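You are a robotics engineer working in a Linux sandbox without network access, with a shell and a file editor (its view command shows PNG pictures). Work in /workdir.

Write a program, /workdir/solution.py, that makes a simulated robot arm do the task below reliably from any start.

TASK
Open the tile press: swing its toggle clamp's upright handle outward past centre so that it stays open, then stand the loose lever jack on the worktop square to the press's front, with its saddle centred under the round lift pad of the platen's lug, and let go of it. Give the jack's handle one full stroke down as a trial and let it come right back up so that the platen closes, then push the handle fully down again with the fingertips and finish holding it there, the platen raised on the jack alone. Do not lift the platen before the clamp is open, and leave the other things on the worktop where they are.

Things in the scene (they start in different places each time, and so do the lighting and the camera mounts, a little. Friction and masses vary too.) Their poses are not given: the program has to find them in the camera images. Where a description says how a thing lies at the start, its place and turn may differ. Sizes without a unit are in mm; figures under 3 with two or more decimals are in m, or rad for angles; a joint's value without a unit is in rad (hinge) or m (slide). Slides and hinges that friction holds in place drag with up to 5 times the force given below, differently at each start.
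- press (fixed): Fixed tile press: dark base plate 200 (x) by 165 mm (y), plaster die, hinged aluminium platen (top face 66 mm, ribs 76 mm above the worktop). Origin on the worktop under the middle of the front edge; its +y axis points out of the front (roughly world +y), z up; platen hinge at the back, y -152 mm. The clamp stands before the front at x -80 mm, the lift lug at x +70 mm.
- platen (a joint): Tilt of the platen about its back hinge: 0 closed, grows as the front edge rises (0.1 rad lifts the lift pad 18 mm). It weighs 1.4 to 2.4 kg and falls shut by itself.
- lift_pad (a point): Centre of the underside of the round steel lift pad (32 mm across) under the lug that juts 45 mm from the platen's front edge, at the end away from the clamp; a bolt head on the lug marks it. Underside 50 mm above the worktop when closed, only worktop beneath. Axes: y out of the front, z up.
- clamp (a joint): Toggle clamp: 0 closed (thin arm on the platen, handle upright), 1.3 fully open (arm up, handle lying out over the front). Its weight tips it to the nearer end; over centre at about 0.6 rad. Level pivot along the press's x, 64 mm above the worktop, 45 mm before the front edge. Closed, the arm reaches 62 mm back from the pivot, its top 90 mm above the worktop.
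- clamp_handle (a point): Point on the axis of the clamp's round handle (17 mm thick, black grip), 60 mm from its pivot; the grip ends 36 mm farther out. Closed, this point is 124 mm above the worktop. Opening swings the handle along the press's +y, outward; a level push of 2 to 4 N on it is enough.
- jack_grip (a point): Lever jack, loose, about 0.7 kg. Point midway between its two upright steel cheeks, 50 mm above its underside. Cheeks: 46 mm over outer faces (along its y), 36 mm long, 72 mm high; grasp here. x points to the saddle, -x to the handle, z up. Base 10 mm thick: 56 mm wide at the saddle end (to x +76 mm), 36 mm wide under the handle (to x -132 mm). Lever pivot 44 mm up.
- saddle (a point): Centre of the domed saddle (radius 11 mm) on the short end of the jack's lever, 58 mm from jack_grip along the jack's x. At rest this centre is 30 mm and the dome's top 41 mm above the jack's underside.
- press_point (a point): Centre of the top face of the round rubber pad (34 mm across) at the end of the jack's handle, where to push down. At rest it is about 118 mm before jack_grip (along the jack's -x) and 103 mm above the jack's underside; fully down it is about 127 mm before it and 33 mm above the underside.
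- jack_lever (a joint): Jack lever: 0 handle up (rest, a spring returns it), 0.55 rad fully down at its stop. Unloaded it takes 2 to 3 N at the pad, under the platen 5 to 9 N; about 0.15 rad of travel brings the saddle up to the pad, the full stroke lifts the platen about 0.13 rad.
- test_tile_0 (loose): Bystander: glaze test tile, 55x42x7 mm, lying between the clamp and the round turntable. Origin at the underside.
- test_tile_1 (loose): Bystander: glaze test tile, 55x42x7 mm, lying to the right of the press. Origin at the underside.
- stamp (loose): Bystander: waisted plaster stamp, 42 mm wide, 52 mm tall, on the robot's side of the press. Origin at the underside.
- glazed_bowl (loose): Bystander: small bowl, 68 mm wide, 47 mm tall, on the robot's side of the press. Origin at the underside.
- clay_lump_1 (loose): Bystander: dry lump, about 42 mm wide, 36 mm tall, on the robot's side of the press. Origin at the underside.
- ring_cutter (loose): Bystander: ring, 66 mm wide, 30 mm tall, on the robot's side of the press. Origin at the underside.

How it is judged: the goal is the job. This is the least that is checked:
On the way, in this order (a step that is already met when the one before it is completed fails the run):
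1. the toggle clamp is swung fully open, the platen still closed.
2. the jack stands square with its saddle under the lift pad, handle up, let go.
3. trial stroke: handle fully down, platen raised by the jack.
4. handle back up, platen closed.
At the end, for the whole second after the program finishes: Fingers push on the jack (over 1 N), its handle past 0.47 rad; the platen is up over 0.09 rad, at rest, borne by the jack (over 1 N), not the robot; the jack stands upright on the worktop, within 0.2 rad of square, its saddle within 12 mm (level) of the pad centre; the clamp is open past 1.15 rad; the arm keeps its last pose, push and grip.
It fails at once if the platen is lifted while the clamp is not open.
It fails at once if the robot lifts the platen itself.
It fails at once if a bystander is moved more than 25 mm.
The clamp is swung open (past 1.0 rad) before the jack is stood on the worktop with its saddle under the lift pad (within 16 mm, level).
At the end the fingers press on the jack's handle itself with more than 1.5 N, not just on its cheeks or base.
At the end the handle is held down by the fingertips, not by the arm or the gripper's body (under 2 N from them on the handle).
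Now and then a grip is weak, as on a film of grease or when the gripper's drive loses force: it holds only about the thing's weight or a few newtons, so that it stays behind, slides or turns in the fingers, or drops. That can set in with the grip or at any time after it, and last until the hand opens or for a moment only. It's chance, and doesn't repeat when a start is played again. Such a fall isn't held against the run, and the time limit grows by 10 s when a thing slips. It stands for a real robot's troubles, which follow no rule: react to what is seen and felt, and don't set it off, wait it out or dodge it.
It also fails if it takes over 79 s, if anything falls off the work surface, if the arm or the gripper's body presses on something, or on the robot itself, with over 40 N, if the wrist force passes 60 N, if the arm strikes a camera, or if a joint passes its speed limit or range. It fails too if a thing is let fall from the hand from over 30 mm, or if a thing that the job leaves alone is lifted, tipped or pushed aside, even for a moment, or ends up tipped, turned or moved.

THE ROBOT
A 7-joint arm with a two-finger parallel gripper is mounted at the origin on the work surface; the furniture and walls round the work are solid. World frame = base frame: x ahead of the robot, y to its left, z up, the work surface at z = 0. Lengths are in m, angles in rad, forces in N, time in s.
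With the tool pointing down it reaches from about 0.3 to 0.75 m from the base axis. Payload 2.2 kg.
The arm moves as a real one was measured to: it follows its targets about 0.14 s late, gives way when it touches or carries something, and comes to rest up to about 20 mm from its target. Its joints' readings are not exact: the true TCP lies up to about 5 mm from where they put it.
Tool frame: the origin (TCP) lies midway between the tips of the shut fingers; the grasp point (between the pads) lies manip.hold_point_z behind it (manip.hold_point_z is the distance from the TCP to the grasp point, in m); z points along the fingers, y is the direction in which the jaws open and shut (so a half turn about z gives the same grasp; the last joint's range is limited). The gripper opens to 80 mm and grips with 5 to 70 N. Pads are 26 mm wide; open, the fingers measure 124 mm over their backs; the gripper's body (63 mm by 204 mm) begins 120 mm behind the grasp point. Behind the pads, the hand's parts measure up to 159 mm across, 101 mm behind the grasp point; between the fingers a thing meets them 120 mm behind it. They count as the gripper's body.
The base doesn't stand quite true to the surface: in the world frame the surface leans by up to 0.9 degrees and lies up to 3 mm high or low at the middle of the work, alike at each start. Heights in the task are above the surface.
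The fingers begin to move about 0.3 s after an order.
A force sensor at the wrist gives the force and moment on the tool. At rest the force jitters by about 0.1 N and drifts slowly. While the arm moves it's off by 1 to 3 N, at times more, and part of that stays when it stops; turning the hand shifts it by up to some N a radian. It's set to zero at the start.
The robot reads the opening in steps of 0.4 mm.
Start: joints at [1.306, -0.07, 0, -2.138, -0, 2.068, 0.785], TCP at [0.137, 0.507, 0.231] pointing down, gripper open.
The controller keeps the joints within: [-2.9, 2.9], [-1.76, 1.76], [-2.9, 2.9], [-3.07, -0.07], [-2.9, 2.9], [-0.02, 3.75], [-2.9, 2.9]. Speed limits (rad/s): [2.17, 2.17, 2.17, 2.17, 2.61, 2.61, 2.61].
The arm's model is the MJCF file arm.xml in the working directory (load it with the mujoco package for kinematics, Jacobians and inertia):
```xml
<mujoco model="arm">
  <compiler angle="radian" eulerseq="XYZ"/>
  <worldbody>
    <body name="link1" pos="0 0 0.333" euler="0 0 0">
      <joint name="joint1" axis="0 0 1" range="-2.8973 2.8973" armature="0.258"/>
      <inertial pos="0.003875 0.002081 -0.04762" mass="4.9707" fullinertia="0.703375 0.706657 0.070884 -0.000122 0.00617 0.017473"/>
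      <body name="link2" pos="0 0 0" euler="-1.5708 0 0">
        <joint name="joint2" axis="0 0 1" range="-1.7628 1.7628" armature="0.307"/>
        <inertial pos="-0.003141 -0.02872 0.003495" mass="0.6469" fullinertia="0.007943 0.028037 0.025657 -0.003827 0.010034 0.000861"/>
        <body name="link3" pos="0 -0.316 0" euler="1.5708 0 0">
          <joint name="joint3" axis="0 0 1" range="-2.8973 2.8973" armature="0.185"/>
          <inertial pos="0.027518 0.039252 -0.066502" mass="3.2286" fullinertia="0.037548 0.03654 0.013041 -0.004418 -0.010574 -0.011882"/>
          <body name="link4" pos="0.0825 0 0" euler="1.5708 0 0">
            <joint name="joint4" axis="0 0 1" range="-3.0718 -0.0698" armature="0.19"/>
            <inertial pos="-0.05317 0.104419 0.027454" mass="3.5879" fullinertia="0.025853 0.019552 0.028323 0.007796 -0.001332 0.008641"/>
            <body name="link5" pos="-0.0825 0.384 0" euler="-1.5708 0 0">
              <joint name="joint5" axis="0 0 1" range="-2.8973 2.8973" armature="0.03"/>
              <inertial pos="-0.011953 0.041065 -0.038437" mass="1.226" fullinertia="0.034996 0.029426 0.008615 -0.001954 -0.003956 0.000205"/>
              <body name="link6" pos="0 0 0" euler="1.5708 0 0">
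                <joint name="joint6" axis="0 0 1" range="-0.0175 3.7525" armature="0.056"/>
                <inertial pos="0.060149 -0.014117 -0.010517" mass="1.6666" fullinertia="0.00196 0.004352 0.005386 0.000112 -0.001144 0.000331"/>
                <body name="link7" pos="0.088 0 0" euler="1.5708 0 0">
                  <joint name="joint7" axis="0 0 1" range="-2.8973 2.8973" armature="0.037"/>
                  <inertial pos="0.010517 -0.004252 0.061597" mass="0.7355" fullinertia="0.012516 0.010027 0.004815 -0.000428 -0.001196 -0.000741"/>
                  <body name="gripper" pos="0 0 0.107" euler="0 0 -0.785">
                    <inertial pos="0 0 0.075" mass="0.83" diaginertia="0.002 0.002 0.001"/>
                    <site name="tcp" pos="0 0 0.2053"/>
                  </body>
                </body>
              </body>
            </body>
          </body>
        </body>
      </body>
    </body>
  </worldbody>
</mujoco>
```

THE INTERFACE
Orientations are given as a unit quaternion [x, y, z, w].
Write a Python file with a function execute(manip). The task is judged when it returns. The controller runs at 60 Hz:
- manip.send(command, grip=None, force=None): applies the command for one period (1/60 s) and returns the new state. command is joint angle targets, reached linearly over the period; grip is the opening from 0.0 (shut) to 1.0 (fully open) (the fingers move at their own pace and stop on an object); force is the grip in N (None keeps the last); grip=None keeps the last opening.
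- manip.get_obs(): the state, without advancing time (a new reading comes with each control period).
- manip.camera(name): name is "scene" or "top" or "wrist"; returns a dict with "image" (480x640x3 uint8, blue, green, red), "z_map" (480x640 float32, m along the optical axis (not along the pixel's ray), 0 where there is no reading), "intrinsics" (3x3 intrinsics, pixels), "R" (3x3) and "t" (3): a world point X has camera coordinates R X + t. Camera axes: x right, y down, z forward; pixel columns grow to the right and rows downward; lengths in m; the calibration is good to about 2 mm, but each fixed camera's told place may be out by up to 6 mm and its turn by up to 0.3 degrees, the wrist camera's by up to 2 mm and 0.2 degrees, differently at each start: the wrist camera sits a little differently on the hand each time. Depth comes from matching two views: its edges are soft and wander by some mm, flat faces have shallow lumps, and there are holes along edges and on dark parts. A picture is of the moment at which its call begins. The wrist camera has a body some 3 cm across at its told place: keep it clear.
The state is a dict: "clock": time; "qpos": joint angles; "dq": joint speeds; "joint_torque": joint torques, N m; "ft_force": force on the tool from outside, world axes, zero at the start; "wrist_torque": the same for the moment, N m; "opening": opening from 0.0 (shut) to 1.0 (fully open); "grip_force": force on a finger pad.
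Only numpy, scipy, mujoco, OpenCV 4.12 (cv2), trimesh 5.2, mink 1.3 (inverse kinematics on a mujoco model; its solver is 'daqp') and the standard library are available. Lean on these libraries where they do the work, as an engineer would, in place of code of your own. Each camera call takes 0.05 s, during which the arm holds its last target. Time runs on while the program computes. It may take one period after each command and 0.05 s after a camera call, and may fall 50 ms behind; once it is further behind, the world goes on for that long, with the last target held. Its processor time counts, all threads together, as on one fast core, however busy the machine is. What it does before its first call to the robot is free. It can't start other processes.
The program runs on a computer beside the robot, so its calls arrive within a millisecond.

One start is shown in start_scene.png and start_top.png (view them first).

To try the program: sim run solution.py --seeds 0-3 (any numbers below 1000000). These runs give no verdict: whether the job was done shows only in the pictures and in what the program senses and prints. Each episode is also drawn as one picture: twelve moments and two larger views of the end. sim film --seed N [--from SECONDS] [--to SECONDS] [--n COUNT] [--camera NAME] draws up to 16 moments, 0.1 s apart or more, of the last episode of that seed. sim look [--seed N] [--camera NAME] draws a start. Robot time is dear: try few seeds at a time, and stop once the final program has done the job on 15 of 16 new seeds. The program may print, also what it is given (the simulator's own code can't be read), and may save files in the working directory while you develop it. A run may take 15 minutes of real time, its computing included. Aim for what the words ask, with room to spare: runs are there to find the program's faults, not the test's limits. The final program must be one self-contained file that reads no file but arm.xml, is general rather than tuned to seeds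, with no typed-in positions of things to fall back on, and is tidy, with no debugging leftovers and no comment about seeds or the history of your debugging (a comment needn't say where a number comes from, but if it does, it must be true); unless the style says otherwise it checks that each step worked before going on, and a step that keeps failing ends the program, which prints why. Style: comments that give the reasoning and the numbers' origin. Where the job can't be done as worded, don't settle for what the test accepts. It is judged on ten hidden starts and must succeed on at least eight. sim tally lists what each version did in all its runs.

View /workdir/start_scene.png

View /workdir/start_top.png

```bash
cd /workdir; ls -la; sim --help; nproc; python -c "import sys;print(sys.version)"; pip list 2>/dev/null
```

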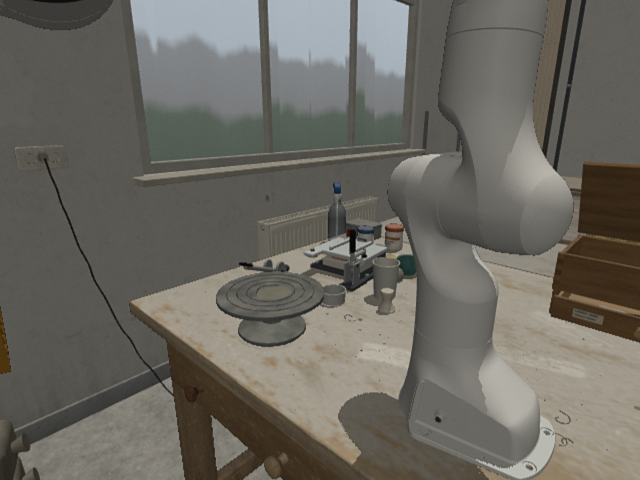

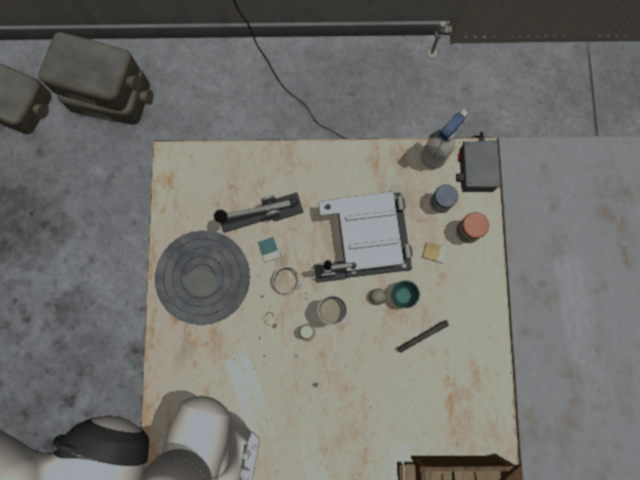

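```text
total 828
drwxr-xr-x  3 agent agent   4096 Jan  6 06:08 .
drwxr-xr-x 23 root  root    4096 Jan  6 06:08 ..
-rw-r--r--  1 agent agent   2533 Jan  1  1970 arm.xml
drwxr-xr-x  2 agent agent   4096 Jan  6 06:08 pics
-rw-r--r--  1 agent agent 415158 Jan  1  1970 start_scene.png
-rw-r--r--  1 agent agent 410863 Jan  1  1970 start_top.png
usage: sim [-h] {run,look,film,tally} ...

positional arguments:
  {run,look,film,tally}

options:
  -h, --help            show this help message and exit
4
3.13.15 (main, Aug  5 2026, 12:25:43) [GCC 15.3.0]
```

```bash
cd /workdir; for c in run look film tally; do sim $c --help; done; ls pics; python -c "import matplotlib; print(matplotlib.__version__)"; python -c "import mujoco;print(mujoco.__version__)"; sim look --seed 1 --camera top;  sim look --seed 1 --camera wrist
```

```text
usage: sim run [-h] [--seeds SEEDS] [--film] program

positional arguments:
  program

options:
  -h, --help     show this help message and exit
  --seeds SEEDS
  --film
usage: sim look [-h] [--seed SEED] [--camera CAMERA]

options:
  -h, --help       show this help message and exit
  --seed SEED
  --camera CAMERA
usage: sim film [-h] [--seed SEED] [--from START] [--to STOP] [--n N]
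                [--camera CAMERA]

options:
  -h, --help       show this help message and exit
  --seed SEED
  --from START
  --to STOP
  --n N
  --camera CAMERA
usage: sim tally [-h] [program]

positional arguments:
  program

options:
  -h, --help  show this help message and exit
3.10.0
picture: /workdir/pics/look_1.png
picture: /workdir/pics/look_2.png
Traceback (most recent call last):
  File "<string>", line 1, in <module>
    import matplotlib; print(matplotlib.__version__)
    ^^^^^^^^^^^^^^^^^
ModuleNotFoundError: No module named 'matplotlib'
```

View /workdir/pics/look_1.png

View /workdir/pics/look_2.png

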